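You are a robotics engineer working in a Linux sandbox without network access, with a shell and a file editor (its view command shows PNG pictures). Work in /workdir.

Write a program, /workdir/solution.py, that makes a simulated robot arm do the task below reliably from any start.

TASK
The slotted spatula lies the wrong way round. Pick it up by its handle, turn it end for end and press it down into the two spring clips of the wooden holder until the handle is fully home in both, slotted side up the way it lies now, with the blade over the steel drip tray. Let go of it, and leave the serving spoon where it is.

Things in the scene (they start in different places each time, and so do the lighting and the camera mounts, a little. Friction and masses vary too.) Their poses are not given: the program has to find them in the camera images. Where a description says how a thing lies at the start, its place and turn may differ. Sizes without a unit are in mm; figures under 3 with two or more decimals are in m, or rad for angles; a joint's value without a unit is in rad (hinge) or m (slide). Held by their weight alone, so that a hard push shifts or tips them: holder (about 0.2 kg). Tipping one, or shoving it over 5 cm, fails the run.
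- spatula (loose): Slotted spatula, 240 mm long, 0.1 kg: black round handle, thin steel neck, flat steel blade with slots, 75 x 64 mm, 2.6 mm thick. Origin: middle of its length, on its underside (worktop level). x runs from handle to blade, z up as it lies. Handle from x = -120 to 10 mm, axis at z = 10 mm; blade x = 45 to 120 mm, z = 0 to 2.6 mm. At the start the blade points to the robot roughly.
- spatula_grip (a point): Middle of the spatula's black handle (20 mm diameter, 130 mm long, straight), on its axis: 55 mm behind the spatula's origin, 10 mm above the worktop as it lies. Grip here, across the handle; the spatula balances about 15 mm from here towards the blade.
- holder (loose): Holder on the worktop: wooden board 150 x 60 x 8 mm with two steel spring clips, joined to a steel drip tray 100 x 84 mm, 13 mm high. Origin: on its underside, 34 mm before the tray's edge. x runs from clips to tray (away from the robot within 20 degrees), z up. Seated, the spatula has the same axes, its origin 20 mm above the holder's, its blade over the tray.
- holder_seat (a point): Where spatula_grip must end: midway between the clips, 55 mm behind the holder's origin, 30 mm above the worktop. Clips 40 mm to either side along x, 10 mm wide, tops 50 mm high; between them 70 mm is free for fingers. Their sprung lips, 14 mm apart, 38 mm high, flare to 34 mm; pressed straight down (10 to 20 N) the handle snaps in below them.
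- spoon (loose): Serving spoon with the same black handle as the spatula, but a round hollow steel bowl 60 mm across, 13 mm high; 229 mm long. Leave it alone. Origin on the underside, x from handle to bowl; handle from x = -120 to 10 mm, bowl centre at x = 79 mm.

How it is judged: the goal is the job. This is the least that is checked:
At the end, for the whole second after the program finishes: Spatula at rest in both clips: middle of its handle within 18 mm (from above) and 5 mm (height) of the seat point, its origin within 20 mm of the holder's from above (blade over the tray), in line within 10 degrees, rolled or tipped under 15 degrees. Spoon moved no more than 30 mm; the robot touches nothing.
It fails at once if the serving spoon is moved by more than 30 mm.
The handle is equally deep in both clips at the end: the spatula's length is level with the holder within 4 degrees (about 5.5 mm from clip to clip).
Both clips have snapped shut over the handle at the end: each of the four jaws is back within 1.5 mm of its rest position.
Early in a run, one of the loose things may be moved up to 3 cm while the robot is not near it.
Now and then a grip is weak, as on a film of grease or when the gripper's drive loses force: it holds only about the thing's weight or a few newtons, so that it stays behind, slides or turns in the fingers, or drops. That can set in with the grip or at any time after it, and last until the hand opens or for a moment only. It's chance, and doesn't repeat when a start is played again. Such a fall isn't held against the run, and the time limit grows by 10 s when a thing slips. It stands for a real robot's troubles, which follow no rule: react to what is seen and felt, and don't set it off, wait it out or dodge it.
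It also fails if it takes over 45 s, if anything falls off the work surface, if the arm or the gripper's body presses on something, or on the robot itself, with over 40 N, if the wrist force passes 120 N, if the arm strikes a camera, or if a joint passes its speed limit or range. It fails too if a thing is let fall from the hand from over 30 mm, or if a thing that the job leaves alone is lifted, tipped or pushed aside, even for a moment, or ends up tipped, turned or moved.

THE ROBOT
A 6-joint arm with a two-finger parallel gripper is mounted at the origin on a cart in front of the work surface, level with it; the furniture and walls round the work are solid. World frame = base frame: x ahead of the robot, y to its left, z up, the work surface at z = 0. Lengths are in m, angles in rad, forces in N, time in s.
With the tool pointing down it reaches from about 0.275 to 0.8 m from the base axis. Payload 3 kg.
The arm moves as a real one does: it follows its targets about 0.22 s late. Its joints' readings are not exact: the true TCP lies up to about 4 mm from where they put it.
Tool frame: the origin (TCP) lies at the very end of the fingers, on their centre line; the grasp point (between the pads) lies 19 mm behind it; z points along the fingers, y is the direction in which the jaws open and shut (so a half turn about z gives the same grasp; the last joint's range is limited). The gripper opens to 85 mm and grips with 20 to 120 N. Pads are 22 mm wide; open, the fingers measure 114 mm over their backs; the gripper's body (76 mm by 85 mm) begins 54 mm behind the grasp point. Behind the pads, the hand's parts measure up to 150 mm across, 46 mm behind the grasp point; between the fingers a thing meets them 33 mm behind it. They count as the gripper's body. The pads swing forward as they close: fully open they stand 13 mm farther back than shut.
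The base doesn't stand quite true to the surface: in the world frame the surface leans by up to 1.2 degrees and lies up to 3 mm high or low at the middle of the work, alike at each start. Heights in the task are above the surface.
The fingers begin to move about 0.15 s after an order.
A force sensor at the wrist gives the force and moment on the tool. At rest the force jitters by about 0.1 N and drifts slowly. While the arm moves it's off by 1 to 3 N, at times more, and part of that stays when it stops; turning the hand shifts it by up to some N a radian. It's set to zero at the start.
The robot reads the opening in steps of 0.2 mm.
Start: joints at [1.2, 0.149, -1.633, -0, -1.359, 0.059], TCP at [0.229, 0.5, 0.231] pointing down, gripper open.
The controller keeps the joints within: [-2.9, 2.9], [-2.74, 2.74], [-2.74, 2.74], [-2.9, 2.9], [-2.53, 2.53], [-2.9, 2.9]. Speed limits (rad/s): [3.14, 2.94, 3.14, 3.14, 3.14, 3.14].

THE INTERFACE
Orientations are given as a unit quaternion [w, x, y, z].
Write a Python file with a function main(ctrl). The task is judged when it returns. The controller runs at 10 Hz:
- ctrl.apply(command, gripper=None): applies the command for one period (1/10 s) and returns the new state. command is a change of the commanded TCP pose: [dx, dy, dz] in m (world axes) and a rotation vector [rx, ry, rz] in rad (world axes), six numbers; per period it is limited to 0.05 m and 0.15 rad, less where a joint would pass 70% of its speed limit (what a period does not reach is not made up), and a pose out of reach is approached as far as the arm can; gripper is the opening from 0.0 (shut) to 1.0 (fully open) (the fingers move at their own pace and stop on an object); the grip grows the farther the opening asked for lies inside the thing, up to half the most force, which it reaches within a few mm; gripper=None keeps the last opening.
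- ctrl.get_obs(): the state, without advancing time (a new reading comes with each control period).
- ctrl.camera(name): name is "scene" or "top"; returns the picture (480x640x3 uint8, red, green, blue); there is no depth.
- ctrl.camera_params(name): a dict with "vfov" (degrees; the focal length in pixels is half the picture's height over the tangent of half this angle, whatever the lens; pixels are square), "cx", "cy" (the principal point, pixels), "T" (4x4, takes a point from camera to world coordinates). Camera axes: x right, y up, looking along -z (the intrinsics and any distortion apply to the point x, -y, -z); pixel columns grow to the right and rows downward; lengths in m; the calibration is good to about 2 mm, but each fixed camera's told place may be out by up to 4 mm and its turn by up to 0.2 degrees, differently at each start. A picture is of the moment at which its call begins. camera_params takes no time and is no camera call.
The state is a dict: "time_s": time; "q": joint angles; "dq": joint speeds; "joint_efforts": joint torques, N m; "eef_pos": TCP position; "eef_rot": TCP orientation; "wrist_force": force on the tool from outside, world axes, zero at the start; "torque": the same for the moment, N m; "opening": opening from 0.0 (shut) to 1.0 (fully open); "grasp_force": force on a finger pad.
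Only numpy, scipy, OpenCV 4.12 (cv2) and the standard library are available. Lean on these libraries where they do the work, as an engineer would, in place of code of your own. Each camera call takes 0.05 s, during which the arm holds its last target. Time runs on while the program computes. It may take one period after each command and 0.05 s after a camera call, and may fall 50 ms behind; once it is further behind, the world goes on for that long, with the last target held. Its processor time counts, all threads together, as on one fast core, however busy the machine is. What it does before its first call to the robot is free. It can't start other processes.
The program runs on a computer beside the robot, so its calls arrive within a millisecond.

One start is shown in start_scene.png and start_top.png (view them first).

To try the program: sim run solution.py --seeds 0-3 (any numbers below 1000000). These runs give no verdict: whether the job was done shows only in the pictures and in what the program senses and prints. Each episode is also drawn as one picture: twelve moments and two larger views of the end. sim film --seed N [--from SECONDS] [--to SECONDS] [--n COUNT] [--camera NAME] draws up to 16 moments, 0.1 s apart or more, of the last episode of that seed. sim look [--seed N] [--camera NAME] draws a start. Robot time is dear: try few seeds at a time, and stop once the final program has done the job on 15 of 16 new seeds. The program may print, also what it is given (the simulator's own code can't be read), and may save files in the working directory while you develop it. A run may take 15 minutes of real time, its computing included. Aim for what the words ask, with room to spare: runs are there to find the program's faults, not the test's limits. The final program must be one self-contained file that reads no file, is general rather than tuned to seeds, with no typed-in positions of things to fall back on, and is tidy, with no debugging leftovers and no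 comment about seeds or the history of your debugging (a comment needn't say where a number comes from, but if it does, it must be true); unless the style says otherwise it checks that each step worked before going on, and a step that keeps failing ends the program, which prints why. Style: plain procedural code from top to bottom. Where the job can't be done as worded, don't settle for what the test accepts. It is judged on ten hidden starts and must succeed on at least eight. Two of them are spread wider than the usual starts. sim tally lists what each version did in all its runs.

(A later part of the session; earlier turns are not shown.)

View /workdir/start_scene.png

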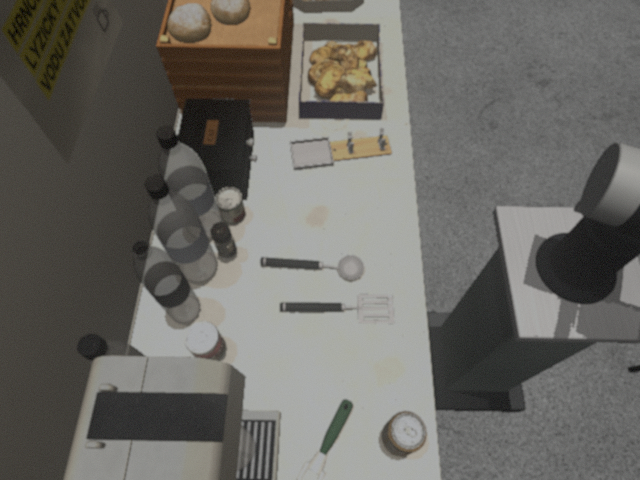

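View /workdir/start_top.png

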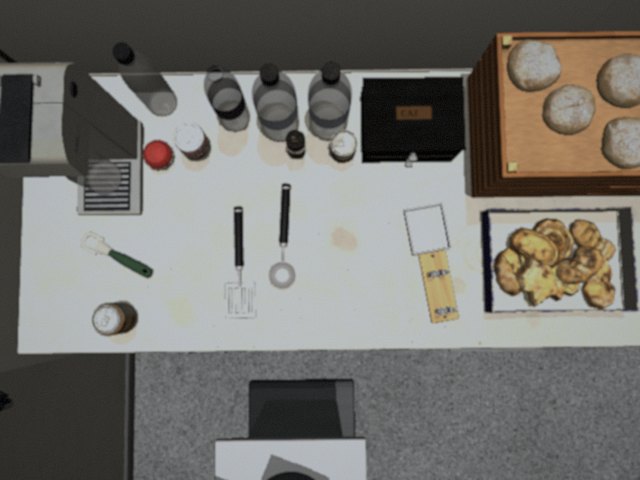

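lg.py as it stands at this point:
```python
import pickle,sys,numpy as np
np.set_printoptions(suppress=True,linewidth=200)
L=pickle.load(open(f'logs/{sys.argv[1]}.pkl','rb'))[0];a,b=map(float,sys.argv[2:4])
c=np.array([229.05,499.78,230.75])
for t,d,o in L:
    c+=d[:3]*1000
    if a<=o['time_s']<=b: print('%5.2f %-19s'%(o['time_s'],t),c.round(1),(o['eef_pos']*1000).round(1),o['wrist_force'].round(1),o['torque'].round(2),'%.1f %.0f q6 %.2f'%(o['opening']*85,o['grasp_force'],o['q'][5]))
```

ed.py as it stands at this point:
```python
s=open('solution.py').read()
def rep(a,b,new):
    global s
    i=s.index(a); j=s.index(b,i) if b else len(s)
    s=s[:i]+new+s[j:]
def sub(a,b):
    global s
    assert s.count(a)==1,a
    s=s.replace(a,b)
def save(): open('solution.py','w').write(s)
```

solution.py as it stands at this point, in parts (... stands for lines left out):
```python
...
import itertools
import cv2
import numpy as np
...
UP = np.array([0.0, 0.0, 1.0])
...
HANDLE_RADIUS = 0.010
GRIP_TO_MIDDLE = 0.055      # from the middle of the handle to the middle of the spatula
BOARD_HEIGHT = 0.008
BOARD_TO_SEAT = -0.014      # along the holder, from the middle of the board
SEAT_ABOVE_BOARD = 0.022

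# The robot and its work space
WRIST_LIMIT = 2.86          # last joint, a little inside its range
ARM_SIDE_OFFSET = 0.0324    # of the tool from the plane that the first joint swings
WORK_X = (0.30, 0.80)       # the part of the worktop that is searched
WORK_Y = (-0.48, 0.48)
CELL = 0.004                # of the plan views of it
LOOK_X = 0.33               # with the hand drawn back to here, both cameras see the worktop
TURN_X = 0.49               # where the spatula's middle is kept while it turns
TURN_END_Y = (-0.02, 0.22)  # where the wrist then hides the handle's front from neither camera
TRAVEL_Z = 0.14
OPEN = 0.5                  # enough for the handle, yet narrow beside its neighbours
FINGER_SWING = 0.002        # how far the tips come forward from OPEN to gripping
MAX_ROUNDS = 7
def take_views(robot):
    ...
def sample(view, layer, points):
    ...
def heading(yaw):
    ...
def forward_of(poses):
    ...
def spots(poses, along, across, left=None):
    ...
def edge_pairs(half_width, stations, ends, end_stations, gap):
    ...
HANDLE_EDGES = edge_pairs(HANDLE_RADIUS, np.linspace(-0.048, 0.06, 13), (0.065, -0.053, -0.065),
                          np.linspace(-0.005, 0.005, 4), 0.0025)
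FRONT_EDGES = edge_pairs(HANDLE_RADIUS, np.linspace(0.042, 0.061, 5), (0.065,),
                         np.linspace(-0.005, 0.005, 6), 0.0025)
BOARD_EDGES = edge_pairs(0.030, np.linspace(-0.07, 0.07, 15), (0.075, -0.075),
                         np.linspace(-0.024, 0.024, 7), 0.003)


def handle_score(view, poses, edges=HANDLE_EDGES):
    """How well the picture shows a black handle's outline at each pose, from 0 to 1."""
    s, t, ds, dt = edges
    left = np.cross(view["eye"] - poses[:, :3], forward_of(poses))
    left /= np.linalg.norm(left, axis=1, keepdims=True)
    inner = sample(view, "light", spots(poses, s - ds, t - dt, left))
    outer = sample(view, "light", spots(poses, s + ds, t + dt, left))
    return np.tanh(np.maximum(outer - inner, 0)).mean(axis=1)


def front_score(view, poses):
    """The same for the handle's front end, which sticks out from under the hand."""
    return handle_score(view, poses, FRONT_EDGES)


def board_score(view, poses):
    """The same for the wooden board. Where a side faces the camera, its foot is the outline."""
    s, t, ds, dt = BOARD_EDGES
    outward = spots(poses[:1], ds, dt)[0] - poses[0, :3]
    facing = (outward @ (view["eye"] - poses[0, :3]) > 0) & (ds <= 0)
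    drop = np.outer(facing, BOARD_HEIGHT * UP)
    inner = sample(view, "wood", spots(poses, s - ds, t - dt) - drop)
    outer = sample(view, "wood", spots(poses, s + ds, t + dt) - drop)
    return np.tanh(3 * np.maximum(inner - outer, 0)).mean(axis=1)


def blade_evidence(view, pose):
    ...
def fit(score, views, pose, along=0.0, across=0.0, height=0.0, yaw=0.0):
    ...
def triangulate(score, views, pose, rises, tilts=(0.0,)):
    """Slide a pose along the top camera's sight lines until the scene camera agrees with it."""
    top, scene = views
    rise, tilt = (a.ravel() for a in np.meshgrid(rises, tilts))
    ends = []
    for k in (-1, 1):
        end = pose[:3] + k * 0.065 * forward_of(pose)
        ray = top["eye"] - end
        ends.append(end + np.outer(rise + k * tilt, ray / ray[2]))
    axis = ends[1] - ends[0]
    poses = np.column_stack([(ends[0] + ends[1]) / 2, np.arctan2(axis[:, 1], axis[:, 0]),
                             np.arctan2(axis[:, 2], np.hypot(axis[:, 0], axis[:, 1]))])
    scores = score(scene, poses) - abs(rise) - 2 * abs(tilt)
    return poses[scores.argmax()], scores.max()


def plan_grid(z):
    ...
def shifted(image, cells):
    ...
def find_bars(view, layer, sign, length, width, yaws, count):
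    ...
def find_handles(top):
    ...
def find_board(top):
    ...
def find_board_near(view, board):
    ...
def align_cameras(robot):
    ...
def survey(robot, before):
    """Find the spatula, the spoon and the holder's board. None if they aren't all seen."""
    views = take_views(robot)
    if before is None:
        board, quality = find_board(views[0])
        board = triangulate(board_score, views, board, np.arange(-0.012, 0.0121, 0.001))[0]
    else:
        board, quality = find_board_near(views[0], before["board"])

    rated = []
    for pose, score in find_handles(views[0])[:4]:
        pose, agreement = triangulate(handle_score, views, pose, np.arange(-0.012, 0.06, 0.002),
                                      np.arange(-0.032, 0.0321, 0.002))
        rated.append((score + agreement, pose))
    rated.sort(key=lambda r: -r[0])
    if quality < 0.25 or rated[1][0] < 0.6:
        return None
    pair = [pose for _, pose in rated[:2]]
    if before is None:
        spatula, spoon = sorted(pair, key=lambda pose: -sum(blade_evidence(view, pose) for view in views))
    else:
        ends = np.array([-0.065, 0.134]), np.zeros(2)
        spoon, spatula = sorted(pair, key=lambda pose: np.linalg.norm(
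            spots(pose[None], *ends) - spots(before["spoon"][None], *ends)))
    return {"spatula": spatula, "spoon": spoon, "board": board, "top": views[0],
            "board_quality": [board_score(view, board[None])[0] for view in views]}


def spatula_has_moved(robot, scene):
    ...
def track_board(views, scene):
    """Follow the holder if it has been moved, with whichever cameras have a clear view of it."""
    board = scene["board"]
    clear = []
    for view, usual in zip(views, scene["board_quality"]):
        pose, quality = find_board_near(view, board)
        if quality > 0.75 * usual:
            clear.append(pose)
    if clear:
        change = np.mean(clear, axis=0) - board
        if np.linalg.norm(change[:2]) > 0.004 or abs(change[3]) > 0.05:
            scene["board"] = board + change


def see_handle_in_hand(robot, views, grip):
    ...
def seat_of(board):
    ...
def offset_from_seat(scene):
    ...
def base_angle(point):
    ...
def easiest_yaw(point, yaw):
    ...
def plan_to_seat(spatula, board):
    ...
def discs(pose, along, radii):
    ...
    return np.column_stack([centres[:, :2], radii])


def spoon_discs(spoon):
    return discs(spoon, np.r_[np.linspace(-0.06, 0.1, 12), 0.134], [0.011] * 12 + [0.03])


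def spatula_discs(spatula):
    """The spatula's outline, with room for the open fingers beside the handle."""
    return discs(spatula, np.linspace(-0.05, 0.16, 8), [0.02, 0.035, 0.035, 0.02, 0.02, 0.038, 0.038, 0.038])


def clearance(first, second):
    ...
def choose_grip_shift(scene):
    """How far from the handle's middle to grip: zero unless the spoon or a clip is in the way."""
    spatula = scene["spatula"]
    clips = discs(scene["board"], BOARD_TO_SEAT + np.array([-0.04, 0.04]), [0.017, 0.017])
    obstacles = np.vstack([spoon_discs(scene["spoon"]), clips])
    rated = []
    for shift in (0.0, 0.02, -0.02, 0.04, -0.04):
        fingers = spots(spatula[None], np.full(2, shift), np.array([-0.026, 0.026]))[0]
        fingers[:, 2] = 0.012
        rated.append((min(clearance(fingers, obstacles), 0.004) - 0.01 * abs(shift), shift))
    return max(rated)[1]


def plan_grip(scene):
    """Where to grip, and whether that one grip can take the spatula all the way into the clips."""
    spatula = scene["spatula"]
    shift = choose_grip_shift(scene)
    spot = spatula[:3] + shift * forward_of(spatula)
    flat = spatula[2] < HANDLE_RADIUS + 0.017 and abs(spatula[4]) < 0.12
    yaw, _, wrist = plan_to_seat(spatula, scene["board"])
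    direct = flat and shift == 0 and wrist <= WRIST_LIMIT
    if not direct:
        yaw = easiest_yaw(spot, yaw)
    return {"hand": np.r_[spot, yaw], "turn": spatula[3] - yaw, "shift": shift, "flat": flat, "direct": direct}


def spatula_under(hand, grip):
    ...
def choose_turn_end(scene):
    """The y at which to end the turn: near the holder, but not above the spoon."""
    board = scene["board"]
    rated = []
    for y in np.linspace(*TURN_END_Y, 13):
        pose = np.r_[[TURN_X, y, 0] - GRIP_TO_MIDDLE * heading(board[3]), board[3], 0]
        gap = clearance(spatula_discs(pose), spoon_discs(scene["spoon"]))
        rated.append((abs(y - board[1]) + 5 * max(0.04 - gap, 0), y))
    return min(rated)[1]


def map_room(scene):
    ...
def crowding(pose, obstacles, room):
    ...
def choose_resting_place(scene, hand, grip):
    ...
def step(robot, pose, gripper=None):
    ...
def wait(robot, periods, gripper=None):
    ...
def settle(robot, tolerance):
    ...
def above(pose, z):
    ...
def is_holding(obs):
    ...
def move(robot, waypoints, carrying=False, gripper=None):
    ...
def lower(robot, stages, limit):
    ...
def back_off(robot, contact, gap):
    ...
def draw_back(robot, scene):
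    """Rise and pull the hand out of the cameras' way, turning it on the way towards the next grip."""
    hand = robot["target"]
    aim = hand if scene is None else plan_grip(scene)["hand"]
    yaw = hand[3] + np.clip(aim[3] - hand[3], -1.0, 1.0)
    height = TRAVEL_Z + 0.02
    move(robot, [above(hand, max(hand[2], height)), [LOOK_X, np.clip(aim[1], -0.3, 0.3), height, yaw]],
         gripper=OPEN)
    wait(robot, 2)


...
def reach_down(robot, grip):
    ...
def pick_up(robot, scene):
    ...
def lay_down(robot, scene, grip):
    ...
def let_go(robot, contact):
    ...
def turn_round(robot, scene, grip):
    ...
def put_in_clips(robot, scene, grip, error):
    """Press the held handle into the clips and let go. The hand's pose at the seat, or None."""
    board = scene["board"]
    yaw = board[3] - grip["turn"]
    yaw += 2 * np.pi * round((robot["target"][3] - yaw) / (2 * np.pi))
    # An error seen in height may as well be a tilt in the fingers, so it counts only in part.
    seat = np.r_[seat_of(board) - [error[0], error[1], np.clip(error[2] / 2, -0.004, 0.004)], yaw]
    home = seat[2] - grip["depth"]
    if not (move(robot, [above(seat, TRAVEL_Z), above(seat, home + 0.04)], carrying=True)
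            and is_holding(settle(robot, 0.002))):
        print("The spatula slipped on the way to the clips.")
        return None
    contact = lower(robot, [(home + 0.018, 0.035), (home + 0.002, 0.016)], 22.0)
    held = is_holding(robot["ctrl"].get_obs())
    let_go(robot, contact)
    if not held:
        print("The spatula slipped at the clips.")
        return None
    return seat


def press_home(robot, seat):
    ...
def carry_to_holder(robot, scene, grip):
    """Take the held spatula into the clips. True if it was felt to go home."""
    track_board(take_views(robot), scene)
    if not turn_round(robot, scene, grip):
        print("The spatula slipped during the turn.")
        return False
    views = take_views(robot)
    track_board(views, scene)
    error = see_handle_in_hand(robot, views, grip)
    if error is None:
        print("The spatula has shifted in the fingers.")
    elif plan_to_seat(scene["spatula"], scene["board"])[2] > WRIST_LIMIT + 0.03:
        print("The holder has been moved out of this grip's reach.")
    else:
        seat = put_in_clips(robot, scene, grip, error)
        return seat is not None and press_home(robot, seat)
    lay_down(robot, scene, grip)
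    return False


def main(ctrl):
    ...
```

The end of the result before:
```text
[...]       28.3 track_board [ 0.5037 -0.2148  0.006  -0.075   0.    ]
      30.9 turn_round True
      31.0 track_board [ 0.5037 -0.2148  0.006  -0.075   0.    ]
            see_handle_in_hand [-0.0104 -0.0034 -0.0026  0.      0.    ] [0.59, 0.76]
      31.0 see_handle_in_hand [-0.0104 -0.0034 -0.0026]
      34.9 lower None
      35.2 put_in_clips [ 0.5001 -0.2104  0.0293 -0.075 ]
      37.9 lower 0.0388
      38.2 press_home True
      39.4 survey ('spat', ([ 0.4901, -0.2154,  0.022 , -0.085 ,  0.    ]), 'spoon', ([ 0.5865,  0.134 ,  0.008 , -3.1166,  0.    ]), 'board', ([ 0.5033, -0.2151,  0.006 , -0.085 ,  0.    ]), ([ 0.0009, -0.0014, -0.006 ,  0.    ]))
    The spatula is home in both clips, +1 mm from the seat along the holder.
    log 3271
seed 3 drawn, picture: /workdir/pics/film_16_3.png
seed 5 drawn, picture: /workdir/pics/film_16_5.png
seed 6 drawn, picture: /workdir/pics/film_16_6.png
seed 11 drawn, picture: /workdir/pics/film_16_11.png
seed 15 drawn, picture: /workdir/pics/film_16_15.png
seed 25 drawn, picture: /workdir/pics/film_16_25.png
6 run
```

```bash
cd /workdir; python3 lg.py 3271 5.6 7.3; python3 lg.py 3271 11.4 13.0; cat > t3.py <<'E'
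import pickle,glob,numpy as np,solution as S
np.set_printoptions(precision=3,suppress=True,linewidth=200)
class C:
    def __init__(s,d):s.d=d
    def camera(s,n):return s.d[n][0]
    def camera_params(s,n):return s.d[n][1]
def rate(r):
    V=S.take_views(r);o=[]
    for pose,sc in S.find_handles(V[0])[:4]:
        p,a=S.triangulate(S.handle_score,V,pose,np.arange(-0.012,0.06,0.002),np.arange(-0.032,0.0321,0.002))
        ring=[np.diff(S.sample(v,'light',S.spots(p[None],np.array([-.047,-.056]),np.zeros(2)))[0])[0] for v in V]
        o.append((sc+a,sc,a,*ring,p[1]))
    return '  '.join('%.2f(%.2f %.2f r%.1f %.1f y%.2f)'%x for x in sorted(o)[::-1][:3])
for k,d in pickle.load(open('set.pkl','rb')).items():
    r=dict(ctrl=C(d),camera_shifts=np.zeros((2,3)));S.align_cameras(r);print(k,rate(r))
for f in glob.glob('logs/*'):
    L,IM=pickle.load(open(f,'rb'));ks=list(IM)
    r=dict(ctrl=C(IM[ks[0]][0]),camera_shifts=np.zeros((2,3)));S.align_cameras(r)
    r['ctrl']=C(IM[ks[-1]][0]);yaw=1.141+sum(d[5] for t,d,o in L[:[i for i,l in enumerate(L) if 'put_in_cl/lower' in l[0]][-1]])
    o=[o for t,d,o in L if 'put_in_cl/lower' in t][3];q=o['eef_rot']
    print(f,rate(r),'yawerr',round((2*np.arctan2(q[2],q[1])-yaw+np.pi)%(2*np.pi)-np.pi,3),max((round(np.linalg.norm(o['wrist_force'])),t) for t,d,o in L))
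E
python3 t3.py
```

View /workdir/pics/film_16_6.png

```text
 5.68 pick_up/lower       [537.2  -2.8  -2.6] [537.3  -2.6   0.8] [-0.4  0.5  4.5] [0.19 0.09 0.  ] 42.5 2 q6 -0.26
 5.78 pick_up/lower       [537.2  -2.8  -4. ] [537.3  -2.6   0.7] [-4.4  1.7 30.7] [1.03 1.03 0.08] 42.5 15 q6 -0.26
 5.88 pick_up/back_off    [537.2  -2.8   8.7] [537.4  -2.5   0.6] [-7.3  2.4 42. ] [1.41 1.67 0.15] 42.5 21 q6 -0.26
 5.98 pick_up/back_off    [537.2  -2.8   8.7] [537.3  -2.6   0.6] [-6.8  1.9 35.5] [1.16 1.55 0.14] 42.5 17 q6 -0.26
 6.08 pick_up/back_off    [537.2  -2.8   8.7] [537.1  -2.6   1.1] [-0.2  0.6  0.1] [-0.   -0.03 -0.01] 42.5 0 q6 -0.26
 6.18 pick_up/back_off    [537.2  -2.8   8.7] [535.8  -2.7   2.3] [0.  0.5 0.2] [ 0.    0.   -0.01] 42.5 0 q6 -0.26
 6.28 pick_up/back_off    [537.2  -2.8   4.7] [535.7  -2.6   4.6] [-0.3  0.4  0.3] [-0.01  0.   -0.  ] 42.5 0 q6 -0.26
 6.38 /pick_up            [537.2  -2.8   4.7] [536.   -2.6   5.4] [-0.2  0.2  0.1] [-0.01 -0.01 -0.01] 42.5 0 q6 -0.26
 6.48 /pick_up            [537.2  -2.8   4.7] [536.   -2.7   5.4] [-0.4 -0.1  0.1] [-0.01 -0.   -0.01] 36.7 0 q6 -0.26
 6.58 /pick_up            [537.2  -2.8   4.7] [536.1  -2.6   5.4] [-0.3  0.6  0.1] [ 0.05 -0.01 -0.  ] 21.7 0 q6 -0.26
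 6.68 /pick_up            [537.2  -2.8   4.7] [536.2  -2.7   5.6] [-0.1  0.3 17.1] [ 0.09 -0.03 -0.04] 17.5 60 q6 -0.26
 6.78 /pick_up            [537.2  -2.8   4.7] [536.2  -2.6   5.5] [1.9 0.9 3.1] [ 0.05 -0.28 -0.01] 17.5 59 q6 -0.26
 6.88 /pick_up            [537.2  -2.8  13.7] [536.   -2.6   5.4] [-0.4  0.  -0.8] [ 0.01 -0.01 -0.01] 19.2 16 q6 -0.26
 6.98 /pick_up            [537.2  -2.8  31.8] [536.6  -2.6   7.2] [ 0.2  0.3 -0.5] [ 0.02 -0.03 -0.  ] 19.6 4 q6 -0.26
 7.08 /pick_up            [537.2  -2.8  58.8] [534.3  -2.7  15.7] [-0.6 -1.1 -2. ] [-0.07  0.01 -0.01] 18.7 1 q6 -0.26
 7.18 /pick_up            [537.2  -2.8  85.9] [534.3  -2.7  33.7] [-0.1 -0.1 -1.7] [-0.   -0.01 -0.  ] 3.2 0 q6 -0.26
 7.28                     [537.2  -2.8  85.9] [535.7  -2.7  56.8] [-0.4  0.9  1.4] [-0.02 -0.01  0.01] 0.0 0 q6 -0.26
11.46 pick_up/lower       [537.9  -4.4   4.2] [538.   -4.2   5.5] [-0.3  0.   0.4] [-0.01 -0.    0.  ] 42.5 0 q6 -0.26
11.56 pick_up/lower       [537.9  -4.4   4.2] [538.   -4.2   5. ] [-0.2  0.   0.6] [-0.  0.  0.] 42.5 0 q6 -0.26
11.66 /pick_up            [537.9  -4.4   4.2] [538.   -4.2   4.9] [-0.1  0.   0.4] [-0.01  0.   -0.01] 42.5 0 q6 -0.26
11.76 /pick_up            [537.9  -4.4   4.2] [538.1  -4.2   4.9] [0.  0.  0.3] [-0.02 -0.01  0.01] 36.7 0 q6 -0.26
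11.86 /pick_up            [537.9  -4.4   4.2] [538.1  -4.2   4.8] [-0.2  0.3  0.4] [ 0.01  0.   -0.  ] 21.7 0 q6 -0.26
11.96 /pick_up            [537.9  -4.4   4.2] [538.3  -4.2   5. ] [ 0.7  0.3 15.9] [ 0.07 -0.14 -0.04] 17.5 60 q6 -0.26
12.06 /pick_up            [537.9  -4.4   4.2] [538.2  -4.2   5. ] [ 0.7  0.3 16. ] [ 0.05 -0.15 -0.04] 17.5 60 q6 -0.26
12.16 /pick_up            [537.9  -4.4   9.3] [538.3  -4.2   5. ] [ 0.8  0.2 15.9] [ 0.04 -0.13 -0.05] 17.5 60 q6 -0.26
12.26 /pick_up            [537.9  -4.4  19.6] [538.2  -4.2   5. ] [ 0.7  0.2 15.9] [ 0.05 -0.14 -0.06] 17.5 60 q6 -0.26
12.36 /pick_up            [537.9  -4.4  29.9] [536.9  -4.2   6.6] [ 0.2 -0.3 -2.1] [-0.    0.01 -0.  ] 17.5 59 q6 -0.26
12.46 /pick_up            [537.9  -4.4  35. ] [534.2  -4.4  13.9] [-0.7 -0.1 -1.8] [ 0.   -0.   -0.01] 18.9 23 q6 -0.26
12.62 /lay_down           [537.9  -4.4  43.8] [534.8  -4.4  28.1] [-0.6  0.  -0.8] [-0.   -0.02 -0.01] 18.9 21 q6 -0.26
12.72 /lay_down           [537.9  -4.4  61.3] [536.3  -4.3  35.5] [ 0.8 -0.1 -1.8] [-0.01 -0.02 -0.  ] 18.9 20 q6 -0.26
12.82 /lay_down           [537.9  -4.4  87.5] [536.6  -4.3  46.5] [ 1.1  0.1 -1.3] [ 0. -0. -0.] 18.9 18 q6 -0.26
12.93 /lay_down           [537.9  -4.4 113.8] [537.2  -4.2  64.5] [-1.7 -0.1 -0.2] [-0.01 -0.   -0.01] 7.2 0 q6 -0.26
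0 1.27(0.76 0.51 r1.3 0.6 y0.07)  1.25(0.76 0.48 r1.3 0.4 y0.18)  0.78(0.52 0.27 r-1.1 -0.0 y-0.22)
1 1.44(0.73 0.71 r1.4 1.2 y0.21)  1.35(0.75 0.61 r1.2 1.0 y-0.32)  0.95(0.52 0.43 r2.5 1.0 y-0.21)
2 1.33(0.70 0.62 r1.1 1.1 y-0.06)  1.30(0.73 0.57 r1.0 0.7 y-0.25)  0.83(0.45 0.38 r0.9 0.7 y0.34)
3 1.43(0.73 0.71 r1.0 0.9 y0.15)  1.36(0.71 0.65 r0.9 1.1 y-0.24)  0.79(0.47 0.32 r-0.0 -0.0 y-0.43)
4 1.23(0.72 0.51 r1.2 0.6 y-0.05)  1.21(0.72 0.49 r1.2 0.6 y-0.21)  0.76(0.49 0.27 r0.0 0.0 y-0.43)
5 1.43(0.73 0.70 r1.2 1.0 y0.26)  1.37(0.72 0.65 r1.1 1.2 y-0.07)  0.77(0.47 0.29 r-0.0 -0.0 y-0.43)
6 1.17(0.59 0.58 r0.8 0.8 y0.15)  1.11(0.57 0.54 r0.8 0.8 y-0.03)  0.60(0.37 0.23 r0.0 0.0 y-0.43)
7 1.33(0.76 0.56 r1.1 0.6 y0.21)  1.31(0.74 0.58 r1.1 0.6 y0.12)  0.81(0.57 0.23 r-0.0 0.0 y-0.42)
8 1.21(0.72 0.49 r1.1 0.7 y-0.06)  1.19(0.71 0.47 r1.2 0.7 y-0.15)  0.75(0.50 0.25 r0.0 0.0 y-0.43)
9 1.44(0.73 0.71 r1.3 1.1 y0.16)  1.39(0.70 0.68 r1.1 1.2 y-0.04)  0.91(0.51 0.40 r1.5 1.0 y-0.22)
10 1.03(0.60 0.44 r0.7 0.4 y-0.04)  1.02(0.58 0.44 r0.6 0.4 y0.18)  0.64(0.43 0.20 r0.0 -0.0 y-0.42)
11 1.37(0.72 0.65 r1.4 1.4 y-0.03)  1.31(0.69 0.61 r1.3 1.3 y-0.13)  0.79(0.44 0.36 r-0.5 1.4 y-0.19)
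12 1.40(0.71 0.68 r1.3 1.2 y-0.03)  1.34(0.73 0.60 r1.5 0.4 y0.24)  0.74(0.49 0.25 r-0.0 0.1 y-0.42)
13 1.32(0.60 0.71 r0.7 1.3 y-0.02)  1.30(0.61 0.69 r0.7 1.1 y0.21)  0.74(0.46 0.28 r0.0 0.0 y-0.43)
14 1.17(0.72 0.45 r1.2 0.4 y0.15)  1.16(0.75 0.42 r1.2 0.4 y-0.33)  0.67(0.49 0.18 r0.9 0.3 y-0.42)
15 1.19(0.58 0.61 r0.7 1.0 y0.01)  1.17(0.58 0.59 r0.7 1.3 y-0.11)  0.66(0.40 0.26 r-0.0 0.0 y-0.42)
16 1.39(0.72 0.66 r1.3 1.2 y0.07)  1.35(0.72 0.63 r1.3 1.3 y0.17)  0.78(0.50 0.28 r1.2 0.3 y-0.43)
17 1.25(0.58 0.67 r0.7 1.3 y-0.05)  1.20(0.60 0.60 r0.7 1.2 y-0.36)  0.76(0.45 0.31 r0.6 0.7 y-0.43)
18 1.27(0.73 0.54 r1.2 0.8 y-0.35)  1.25(0.72 0.53 r1.2 0.6 y-0.04)  0.74(0.47 0.27 r0.0 0.0 y-0.43)
19 1.36(0.73 0.64 r1.3 1.0 y-0.21)  1.30(0.58 0.72 r0.7 1.4 y0.16)  0.80(0.54 0.26 r-0.0 -0.0 y-0.42)
20 1.32(0.70 0.62 r1.3 1.2 y-0.05)  1.28(0.67 0.61 r1.4 1.3 y-0.15)  0.78(0.44 0.35 r0.8 0.0 y0.33)
21 1.23(0.54 0.70 r0.5 1.0 y0.24)  1.17(0.55 0.63 r0.5 1.0 y0.02)  0.70(0.44 0.26 r-0.0 0.0 y-0.41)
22 1.18(0.73 0.45 r1.2 0.6 y-0.03)  1.15(0.73 0.42 r1.2 0.4 y0.13)  0.69(0.47 0.22 r-0.1 -0.0 y-0.43)
23 1.23(0.71 0.52 r1.4 0.7 y0.10)  1.09(0.69 0.39 r1.3 0.2 y-0.22)  0.62(0.45 0.17 r0.0 0.5 y0.37)
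24 1.37(0.73 0.64 r1.1 1.3 y-0.25)  1.37(0.74 0.63 r1.1 1.2 y-0.09)  1.04(0.52 0.52 r2.6 1.7 y-0.21)
25 1.22(0.56 0.65 r0.7 1.4 y0.14)  1.17(0.47 0.71 r0.5 1.3 y-0.00)  0.57(0.34 0.23 r0.0 -0.0 y-0.43)
26 1.34(0.66 0.68 r0.9 1.1 y0.13)  1.25(0.62 0.63 r0.7 1.2 y-0.18)  0.73(0.43 0.30 r-0.0 -0.1 y-0.43)
27 1.44(0.75 0.70 r1.3 1.3 y0.00)  1.28(0.73 0.55 r1.3 0.9 y-0.23)  0.84(0.51 0.33 r2.5 1.3 y-0.22)
28 1.32(0.76 0.56 r1.3 0.7 y0.21)  1.17(0.73 0.44 r1.2 0.4 y-0.28)  0.69(0.49 0.20 r-0.0 -0.0 y-0.20)
29 1.42(0.73 0.69 r1.4 1.4 y-0.04)  1.38(0.74 0.64 r1.4 1.3 y-0.25)  0.82(0.54 0.27 r-0.0 0.0 y-0.43)
30 1.26(0.62 0.64 r0.8 1.4 y0.25)  1.16(0.57 0.59 r0.8 1.2 y-0.02)  0.65(0.46 0.20 r0.0 0.0 y-0.41)
31 1.17(0.70 0.47 r0.9 0.5 y-0.19)  1.15(0.73 0.42 r1.2 0.4 y0.20)  0.68(0.49 0.20 r1.1 0.4 y-0.42)
32 1.39(0.73 0.66 r1.4 1.2 y-0.01)  1.34(0.74 0.61 r1.3 1.2 y-0.32)  0.79(0.51 0.28 r0.0 -0.0 y-0.43)
33 1.15(0.71 0.44 r1.2 0.5 y0.21)  1.12(0.70 0.42 r1.3 0.5 y-0.08)  0.61(0.41 0.20 r-0.1 0.0 y-0.42)
34 1.02(0.56 0.47 r0.6 0.5 y-0.03)  1.00(0.55 0.44 r0.6 0.4 y-0.11)  0.59(0.39 0.20 r-0.0 -0.0 y-0.42)
35 1.22(0.54 0.68 r0.5 1.3 y-0.10)  1.19(0.53 0.65 r0.5 1.2 y0.09)  0.71(0.43 0.28 r-0.0 -0.0 y-0.43)
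100 1.33(0.70 0.63 r1.1 1.1 y-0.06)  1.30(0.73 0.56 r1.0 0.7 y-0.25)  0.83(0.45 0.39 r0.9 0.8 y0.34)
101 1.27(0.76 0.51 r1.3 0.6 y0.07)  1.25(0.76 0.48 r1.3 0.4 y0.18)  0.78(0.52 0.27 r-1.2 0.0 y-0.22)
102 1.43(0.72 0.70 r1.0 0.9 y0.15)  1.36(0.71 0.65 r0.9 1.0 y-0.24)  0.80(0.47 0.33 r-0.0 -0.0 y-0.43)
103 1.45(0.73 0.72 r1.4 1.3 y0.21)  1.36(0.75 0.61 r1.2 1.1 y-0.32)  0.97(0.52 0.45 r2.6 1.1 y-0.21)
logs/3642.pkl 1.24(0.76 0.48 r1.3 0.4 y0.18)  1.09(0.69 0.40 r1.3 0.3 y-0.26)  0.76(0.50 0.26 r-0.9 0.0 y-0.23) yawerr -0.0 (30, 'carry_to_/press_hom')
logs/3567.pkl 1.37(0.71 0.66 r1.1 1.1 y-0.07)  1.17(0.65 0.52 r1.1 0.5 y-0.21)  0.77(0.47 0.30 r0.0 -0.0 y-0.43) yawerr -0.001 (31, 'carry_to_/press_hom')
logs/5649.pkl 1.18(0.57 0.61 r0.8 1.2 y-0.02)  1.01(0.54 0.47 r1.0 0.3 y-0.33)  0.65(0.45 0.20 r0.1 -0.0 y-0.42) yawerr -0.0 (36, 'carry_to_/put_in_cl')
logs/3022.pkl 1.29(0.73 0.56 r1.1 0.7 y-0.25)  1.20(0.63 0.56 r1.1 0.9 y0.25)  0.85(0.45 0.40 r0.5 0.6 y0.33) yawerr -0.0 (33, 'put_in_cl/back_off')
logs/1517.pkl 1.39(0.71 0.68 r1.4 1.3 y-0.04)  1.29(0.66 0.63 r1.4 1.4 y0.19)  0.80(0.42 0.38 r0.3 0.3 y0.30) yawerr -0.0 (40, 'carry_to_/press_hom')
logs/7514.pkl 1.42(0.72 0.70 r1.0 0.9 y0.15)  1.13(0.65 0.49 r0.8 0.1 y-0.07)  0.79(0.47 0.32 r-0.0 0.0 y-0.43) yawerr -0.0 (30, 'carry_to_/press_hom')
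logs/3271.pkl 1.24(0.56 0.68 r0.7 1.5 y0.13)  1.12(0.50 0.61 r0.7 0.5 y-0.22)  0.59(0.35 0.25 r-0.0 -0.0 y-0.43) yawerr -0.0 (43, 'pick_up/back_off')
logs/5430.pkl 1.23(0.58 0.65 r0.7 1.0 y0.01)  1.03(0.51 0.51 r0.6 0.5 y0.21)  0.66(0.38 0.28 r-0.0 0.0 y-0.43) yawerr -0.0 (32, 'carry_to_/press_hom')
logs/5926.pkl 1.45(0.73 0.71 r1.3 1.3 y0.21)  1.11(0.62 0.49 r1.1 -0.2 y-0.13)  0.97(0.52 0.45 r2.3 1.2 y-0.21) yawerr 0.0 (50, 'carry_to_/put_in_cl')
logs/160.pkl 1.09(0.57 0.52 r0.8 0.8 y-0.03)  0.66(0.34 0.32 r0.7 0.8 y0.37)  0.62(0.38 0.24 r0.8 0.7 y-0.43) yawerr -0.0 (33, 'carry_to_/press_hom')
```

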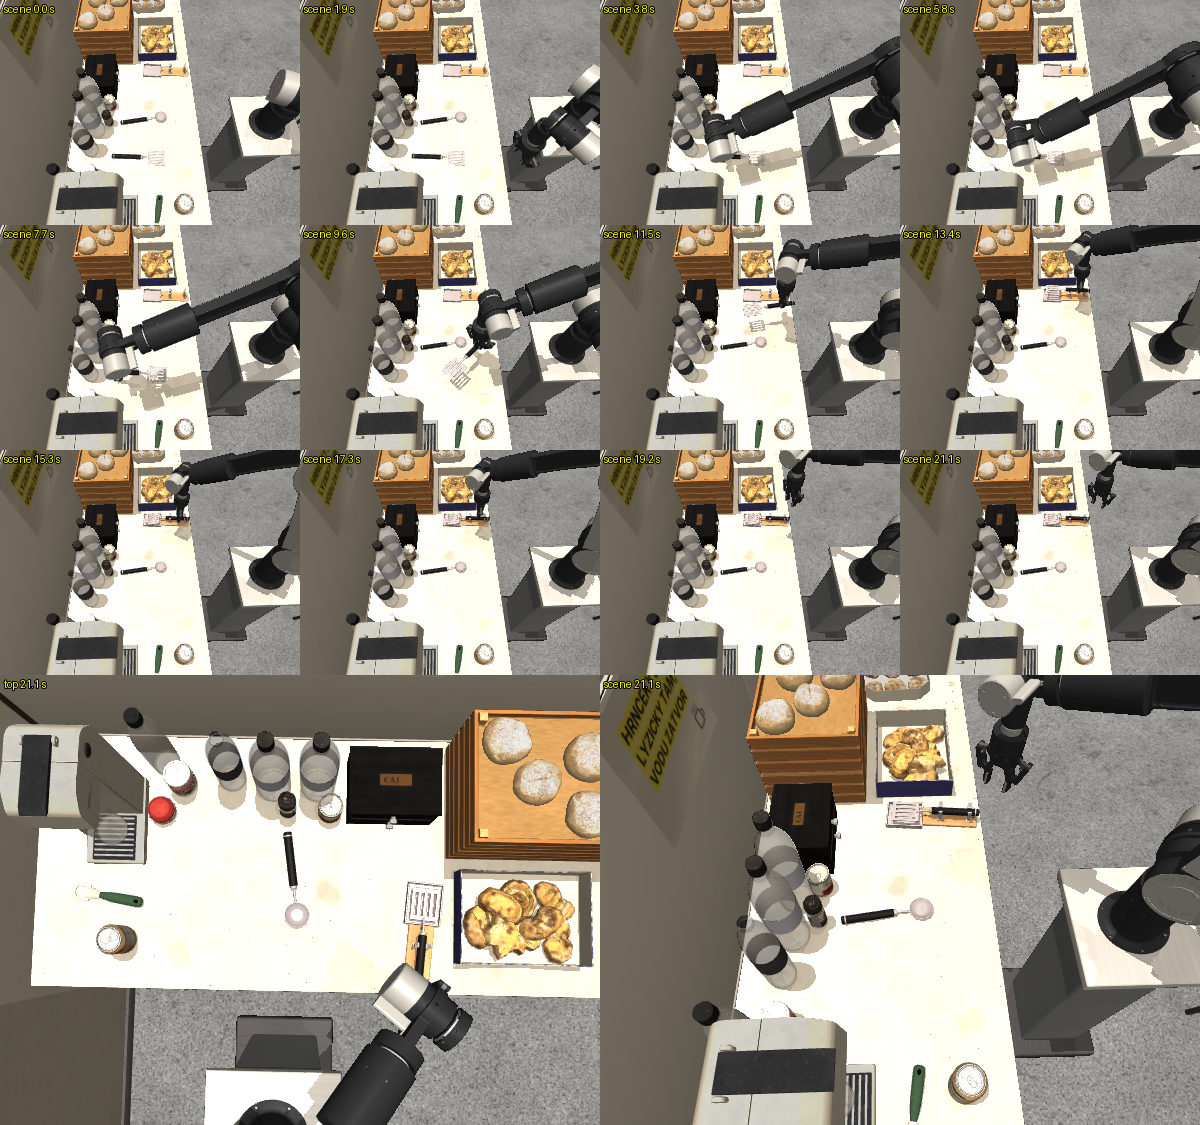

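```bash
cd /workdir; python3 - <<'E'
from ed import *
rep("def handle_score","def front_score",'''def handle_contrasts(view, poses, edges):
    """For each pose and outline point, how much lighter it is outside than inside, from 0 to 1."""
    s, t, ds, dt = edges
    left = np.cross(view["eye"] - poses[:, :3], forward_of(poses))
    left /= np.linalg.norm(left, axis=1, keepdims=True)
    inner = sample(view, "light", spots(poses, s - ds, t - dt, left))
    outer = sample(view, "light", spots(poses, s + ds, t + dt, left))
    return np.tanh(np.maximum(outer - inner, 0))


def handle_score(view, poses):
    """How well the picture shows a black handle's outline at each pose."""
    return handle_contrasts(view, poses, HANDLE_EDGES).mean(axis=1)


def handle_likeness(views, pose):
    """A stricter measure than the score: the outline must show nearly all the way round."""
    return np.mean([np.percentile(handle_contrasts(view, pose[None], HANDLE_EDGES), 30) for view in views])


''')
sub("return handle_score(view, poses, FRONT_EDGES)","return handle_contrasts(view, poses, FRONT_EDGES).mean(axis=1)")
sub('"""The same for the handle\'s front end, which','"""The score for the handle\'s front end alone, which')
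sub('"""The same for the wooden board.','"""The score for the wooden board.')
sub("    return poses[scores.argmax()], scores.max()\n\n\ndef plan_grid","    return poses[scores.argmax()]\n\n\ndef plan_grid")
sub("np.arange(-0.012, 0.0121, 0.001))[0]","np.arange(-0.012, 0.0121, 0.001))")
rep("    rated = []\n    for pose, score in find_handles","    if before is None:\n        spatula",'''    handles = [triangulate(handle_score, views, pose, np.arange(-0.012, 0.06, 0.002),
                           np.arange(-0.032, 0.0321, 0.002)) for pose, _ in find_handles(views[0])[:5]]
    pair = sorted(handles, key=lambda pose: -handle_likeness(views, pose))[:2]
    if quality < 0.25 or handle_likeness(views, pair[1]) < 0.25:
        return None
''')
sub("np.clip(aim[1], -0.3, 0.3)","np.clip(aim[1], *LOOK_Y)")
sub("TURN_X = ","LOOK_Y = (-0.08, 0.3)\nTURN_X = ")
sub("WRIST_LIMIT = 2.86          # last joint, a little inside its range","WRIST_LIMIT = 2.87          # last joint, a little inside its range\nYAW_SLACK = 0.04            # misalignment that the pads or the clips take up")
sub("    direct = flat and shift == 0 and wrist <= WRIST_LIMIT",'''    blade_is_free = clearance(spatula_discs(spatula)[-3:], obstacle_discs(scene)) > -0.025
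    direct = flat and blade_is_free and shift == 0 and wrist < WRIST_LIMIT + YAW_SLACK''')
sub("> WRIST_LIMIT + 0.03:","> WRIST_LIMIT + 2 * YAW_SLACK:")
sub('''    board = scene["board"]
    obstacles = np.vstack([spoon_discs(scene["spoon"]),
                           discs(board, np.linspace(-0.05, 0.14, 7), [0.04] * 4 + [0.055] * 3)])
    room = map_room(scene)
''','''    board, obstacles, room = scene["board"], obstacle_discs(scene), map_room(scene)
''')
sub("def spatula_discs",'''def obstacle_discs(scene):
    """The spoon, and the holder's board and tray with some room round them."""
    holder = discs(scene["board"], np.linspace(-0.05, 0.14, 7), [0.04] * 4 + [0.055] * 3)
    return np.vstack([spoon_discs(scene["spoon"]), holder])


def spatula_discs''')
sub('''    held = is_holding(robot["ctrl"].get_obs())
''','''    held = is_holding(robot["ctrl"].get_obs())
    if held and contact is not None and contact > home + 0.021:
        print("The spatula is blocked above the clips.")
        move(robot, [above(seat, TRAVEL_Z)], carrying=True)
        lay_down(robot, scene, grip)
        return None
''')
save()
t=open('t3.py').read()
t=t.replace("[:4]:","[:5]:").replace("p,a=S.tri","p=S.tri").replace("o.append((sc+a,sc,a,*ring,p[1]))","o.append((S.handle_likeness(V,p),p[1]))").replace("'%.2f(%.2f %.2f r%.1f %.1f y%.2f)'","'%.2f(y%.2f)'")
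open('t3.py','w').write(t)
E
python3 t3.py | cut -c1-70; python3 - <<'E'
import pickle,numpy as np,solution as S
class C:
    def __init__(s,d):s.d=d
    def camera(s,n):return s.d[n][0]
    def camera_params(s,n):return s.d[n][1]
for k,d in pickle.load(open('set.pkl','rb')).items():
    r=dict(ctrl=C(d),camera_shifts=np.zeros((2,3)));S.align_cameras(r);sc=S.survey(r,None);V=S.take_views(r)
    print(k,round(S.clearance(S.spatula_discs(sc['spatula'])[-3:],S.obstacle_discs(sc)),3),[round(sum(S.blade_evidence(v,sc[n]) for v in V),2).item() for n in('spatula','spoon')],end=' | ')
E
```

```text
0 0.62(y0.07)  0.61(y0.18)  0.31(y-0.43)
1 0.69(y0.21)  0.66(y-0.32)  0.25(y-0.21)
2 0.64(y-0.06)  0.64(y-0.25)  0.34(y0.34)
3 0.71(y0.15)  0.65(y-0.24)  0.31(y0.32)
4 0.60(y-0.21)  0.60(y-0.05)  0.25(y-0.43)
5 0.68(y0.26)  0.66(y-0.07)  0.28(y0.38)
6 0.58(y0.15)  0.54(y-0.03)  0.19(y-0.42)
7 0.66(y0.12)  0.64(y0.21)  0.33(y-0.42)
8 0.61(y-0.06)  0.58(y-0.15)  0.27(y-0.43)
9 0.70(y0.16)  0.67(y-0.04)  0.26(y-0.22)
10 0.52(y0.18)  0.51(y-0.04)  0.20(y-0.42)
11 0.68(y-0.03)  0.65(y-0.13)  0.31(y0.30)
12 0.70(y-0.03)  0.69(y0.24)  0.20(y-0.42)
13 0.66(y0.21)  0.65(y-0.02)  0.33(y0.35)
14 0.58(y-0.33)  0.57(y0.15)  0.22(y-0.42)
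15 0.58(y-0.11)  0.57(y0.01)  0.19(y-0.42)
16 0.69(y0.07)  0.67(y0.17)  0.27(y-0.43)
17 0.62(y-0.05)  0.60(y-0.36)  0.33(y0.35)
18 0.63(y-0.35)  0.62(y-0.04)  0.30(y0.36)
19 0.69(y-0.21)  0.62(y0.16)  0.27(y-0.43)
20 0.62(y-0.05)  0.59(y-0.15)  0.16(y0.33)
21 0.62(y0.24)  0.58(y0.02)  0.22(y0.39)
22 0.59(y0.13)  0.58(y-0.03)  0.26(y-0.43)
23 0.59(y0.10)  0.52(y-0.22)  0.22(y0.37)
24 0.68(y-0.25)  0.66(y-0.09)  0.27(y-0.43)
25 0.56(y0.14)  0.56(y-0.00)  0.16(y-0.43)
26 0.68(y0.13)  0.63(y-0.18)  0.38(y0.35)
27 0.70(y0.00)  0.64(y-0.23)  0.23(y-0.22)
28 0.65(y0.21)  0.56(y-0.28)  0.21(y-0.42)
29 0.70(y-0.04)  0.67(y-0.25)  0.32(y-0.43)
30 0.59(y0.25)  0.53(y-0.02)  0.22(y-0.41)
31 0.56(y-0.19)  0.52(y0.20)  0.23(y-0.42)
32 0.69(y-0.01)  0.66(y-0.32)  0.26(y-0.43)
33 0.54(y-0.08)  0.54(y0.21)  0.19(y-0.42)
34 0.51(y-0.03)  0.49(y-0.11)  0.22(y0.36)
35 0.62(y-0.10)  0.57(y0.09)  0.38(y0.31)
100 0.64(y-0.06)  0.63(y-0.25)  0.32(y0.34)
101 0.62(y0.07)  0.61(y0.18)  0.30(y-0.43)
102 0.70(y0.15)  0.65(y-0.24)  0.31(y0.31)
103 0.67(y0.21)  0.66(y-0.32)  0.27(y-0.21)
logs/3642.pkl 0.60(y0.18)  0.51(y-0.26)  0.29(y-0.43) yawerr -0.0 (30,
logs/3567.pkl 0.67(y-0.07)  0.55(y-0.21)  0.24(y-0.43) yawerr -0.001 (
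logs/5649.pkl 0.55(y-0.02)  0.50(y-0.33)  0.20(y-0.43) yawerr -0.0 (36
logs/3022.pkl 0.62(y-0.25)  0.59(y0.25)  0.32(y0.33) yawerr -0.0 (33, 
logs/1517.pkl 0.67(y-0.04)  0.65(y0.19)  0.37(y0.30) yawerr -0.0 (40, 
logs/7514.pkl 0.70(y0.15)  0.58(y-0.07)  0.31(y0.31) yawerr -0.0 (30, 
logs/3271.pkl 0.58(y0.13)  0.53(y-0.22)  0.19(y0.32) yawerr -0.0 (43, 
logs/5430.pkl 0.60(y0.01)  0.53(y0.21)  0.24(y0.38) yawerr -0.0 (32, '
logs/5926.pkl 0.67(y0.21)  0.48(y-0.13)  0.25(y-0.21) yawerr 0.0 (50, 
logs/160.pkl 0.54(y-0.03)  0.25(y0.37)  0.19(y-0.43) yawerr -0.0 (33, 
0 0.095 [0.34, -0.47] | 1 0.107 [0.49, -0.65] | 2 0.139 [0.41, -0.4] | 3 0.02 [0.26, -0.65] | 4 0.14 [0.1, -0.41] | 5 0.249 [0.06, -0.32] | 6 0.14 [0.08, -0.26] | 7 0.048 [0.24, -0.52] | 8 0.036 [0.14, -0.23] | 9 0.079 [0.17, -0.43] | 10 0.076 [0.29, -0.51] | 11 0.009 [0.29, -0.03] | 12 0.015 [0.14, -0.33] | 13 0.115 [0.16, -0.42] | 14 0.181 [0.29, -0.52] | 15 -0.0 [0.21, -0.2] | 16 0.038 [0.14, -0.26] | 17 0.241 [0.25, -0.48] | 18 0.218 [0.28, -0.57] | 19 0.109 [0.25, -0.57] | 20 0.071 [0.41, 0.04] | 21 0.189 [0.41, -0.51] | 22 0.023 [0.1, -0.27] | 23 0.064 [0.44, -0.02] | 24 0.068 [0.11, -0.16] | 25 0.097 [0.38, 0.02] | 26 0.047 [0.21, -0.62] | 27 0.087 [0.26, -0.41] | 28 0.303 [0.22, -0.4] | 29 0.02 [0.17, -0.39] | 30 0.215 [0.32, -0.07] | 31 0.056 [0.14, -0.31] | 32 0.145 [0.19, -0.42] | 33 0.166 [0.39, -0.33] | 34 0.018 [0.18, -0.39] | 35 0.073 [0.41, -0.55] | 100 0.139 [0.42, -0.39] | 101 0.095 [0.34, -0.46] | 102 0.02 [0.26, -0.66] | 103 0.109 [0.48, -0.63] |
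```

```bash
cd /workdir; sed -i 's/handle_likeness(views, pair\[1\]) < 0.25/handle_likeness(views, pair[1]) < 0.3/' solution.py; cat > inj.py <<'E'

_ap=_P.apply;_n=[0]
def _inj(s,a,g=None):
    if WHERE in _tag or 0<_n[0]-WHEN<4:
        _n[0]+=1
        if 0<_n[0]-WHEN<5: g=0.32; print('inject')
        if _n[0]-WHEN==4: g=0.0
    return _ap(s,a,g)
_P.apply=_inj
E
r(){ (cat solution.py hook.py inj.py; echo "WHERE='$2';WHEN=$3") > dev_$1.py; sim run dev_$1.py --seeds $1 | grep -v "spatula_has_moved\|track_board" | sed 's/array//g; s/np.float64//g'; }; r 4 turn_round 8
```

```text
seed 4: ran (26.66 s, 0.46 s of it while the program computed)
  peaks (forces smoothed over 0.04 s; joint_speed as a share of its limit): {'wrist_N': 37.34, 'joint_speed': 0.55}
  printed:
       0.2 align_cameras [ 0.0017 -0.0013  0.    ]
       0.4 survey ('spat', ([ 0.6018, -0.0501,  0.01  ,  2.9425,  0.0307]), 'spoon', ([ 0.6055, -0.2138,  0.01  , -2.9866,  0.    ]), 'board', ([ 0.5479,  0.2243,  0.013 , -0.26  ,  0.    ]), ([ 0.1366, -0.2514, -0.025 , -3.0807]))
       2.3 survey ('spat', ([ 0.6017, -0.0501,  0.01  ,  2.9416,  0.    ]), 'spoon', ([ 0.6055, -0.2138,  0.01  , -2.9866,  0.    ]), 'board', ([ 0.5476,  0.2244,  0.013 , -0.26  ,  0.    ]), ([ 0.1369, -0.2514, -0.025 , -3.0816]))
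       5.8 lower -0.0004
       7.5 pick_up {'hand': ([ 0.6017, -0.0501,  0.01  , -0.2   ]), 'turn': (3.1416), 'shift': (0.0), 'flat': (1.0), 'direct': (1.0), 'depth': (0.0074)}
    inject
    inject
    inject
       8.7 turn_round False
    The spatula slipped during the turn.
    inject
      10.1 survey ('spat', ([ 0.5156,  0.104 ,  0.012 , -2.2266,  0.    ]), 'spoon', ([ 0.6055, -0.2138,  0.01  , -2.9866,  0.    ]), 'board', ([ 0.5476,  0.2244,  0.013 , -0.26  ,  0.    ]), ([ 0.0141, -0.1245, -0.023 , -1.9666]))
      13.4 lower 0.0024
      15.0 pick_up {'hand': ([0.5156, 0.104 , 0.012 , 0.915 ]), 'turn': (-3.1416), 'shift': (0.0), 'flat': (1.0), 'direct': (1.0), 'depth': (0.0081)}
      17.2 turn_round True
            see_handle_in_hand [-0.0038 -0.0013  0.      0.      0.    ] [0.77, 0.62]
      17.3 see_handle_in_hand [-0.0038 -0.0013  0.    ]
      20.8 lower None
      21.1 put_in_clips [0.5379 0.2293 0.035  2.8816]
      23.6 lower 0.0453
      23.9 press_home True
      25.4 survey ('spat', ([ 0.5355,  0.2273,  0.032 , -0.263 , -0.0313]), 'spoon', ([ 0.6055, -0.2138,  0.01  , -2.9866,  0.    ]), 'board', ([ 0.5473,  0.2249,  0.013 , -0.27  ,  0.    ]), ([ 0.002 , -0.0008, -0.003 ,  0.007 ]))
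    The spatula is home in both clips, +2 mm from the seat along the holder.
    log 3543
seed 4 drawn, picture: /workdir/pics/film_17_4.png
1 run
```

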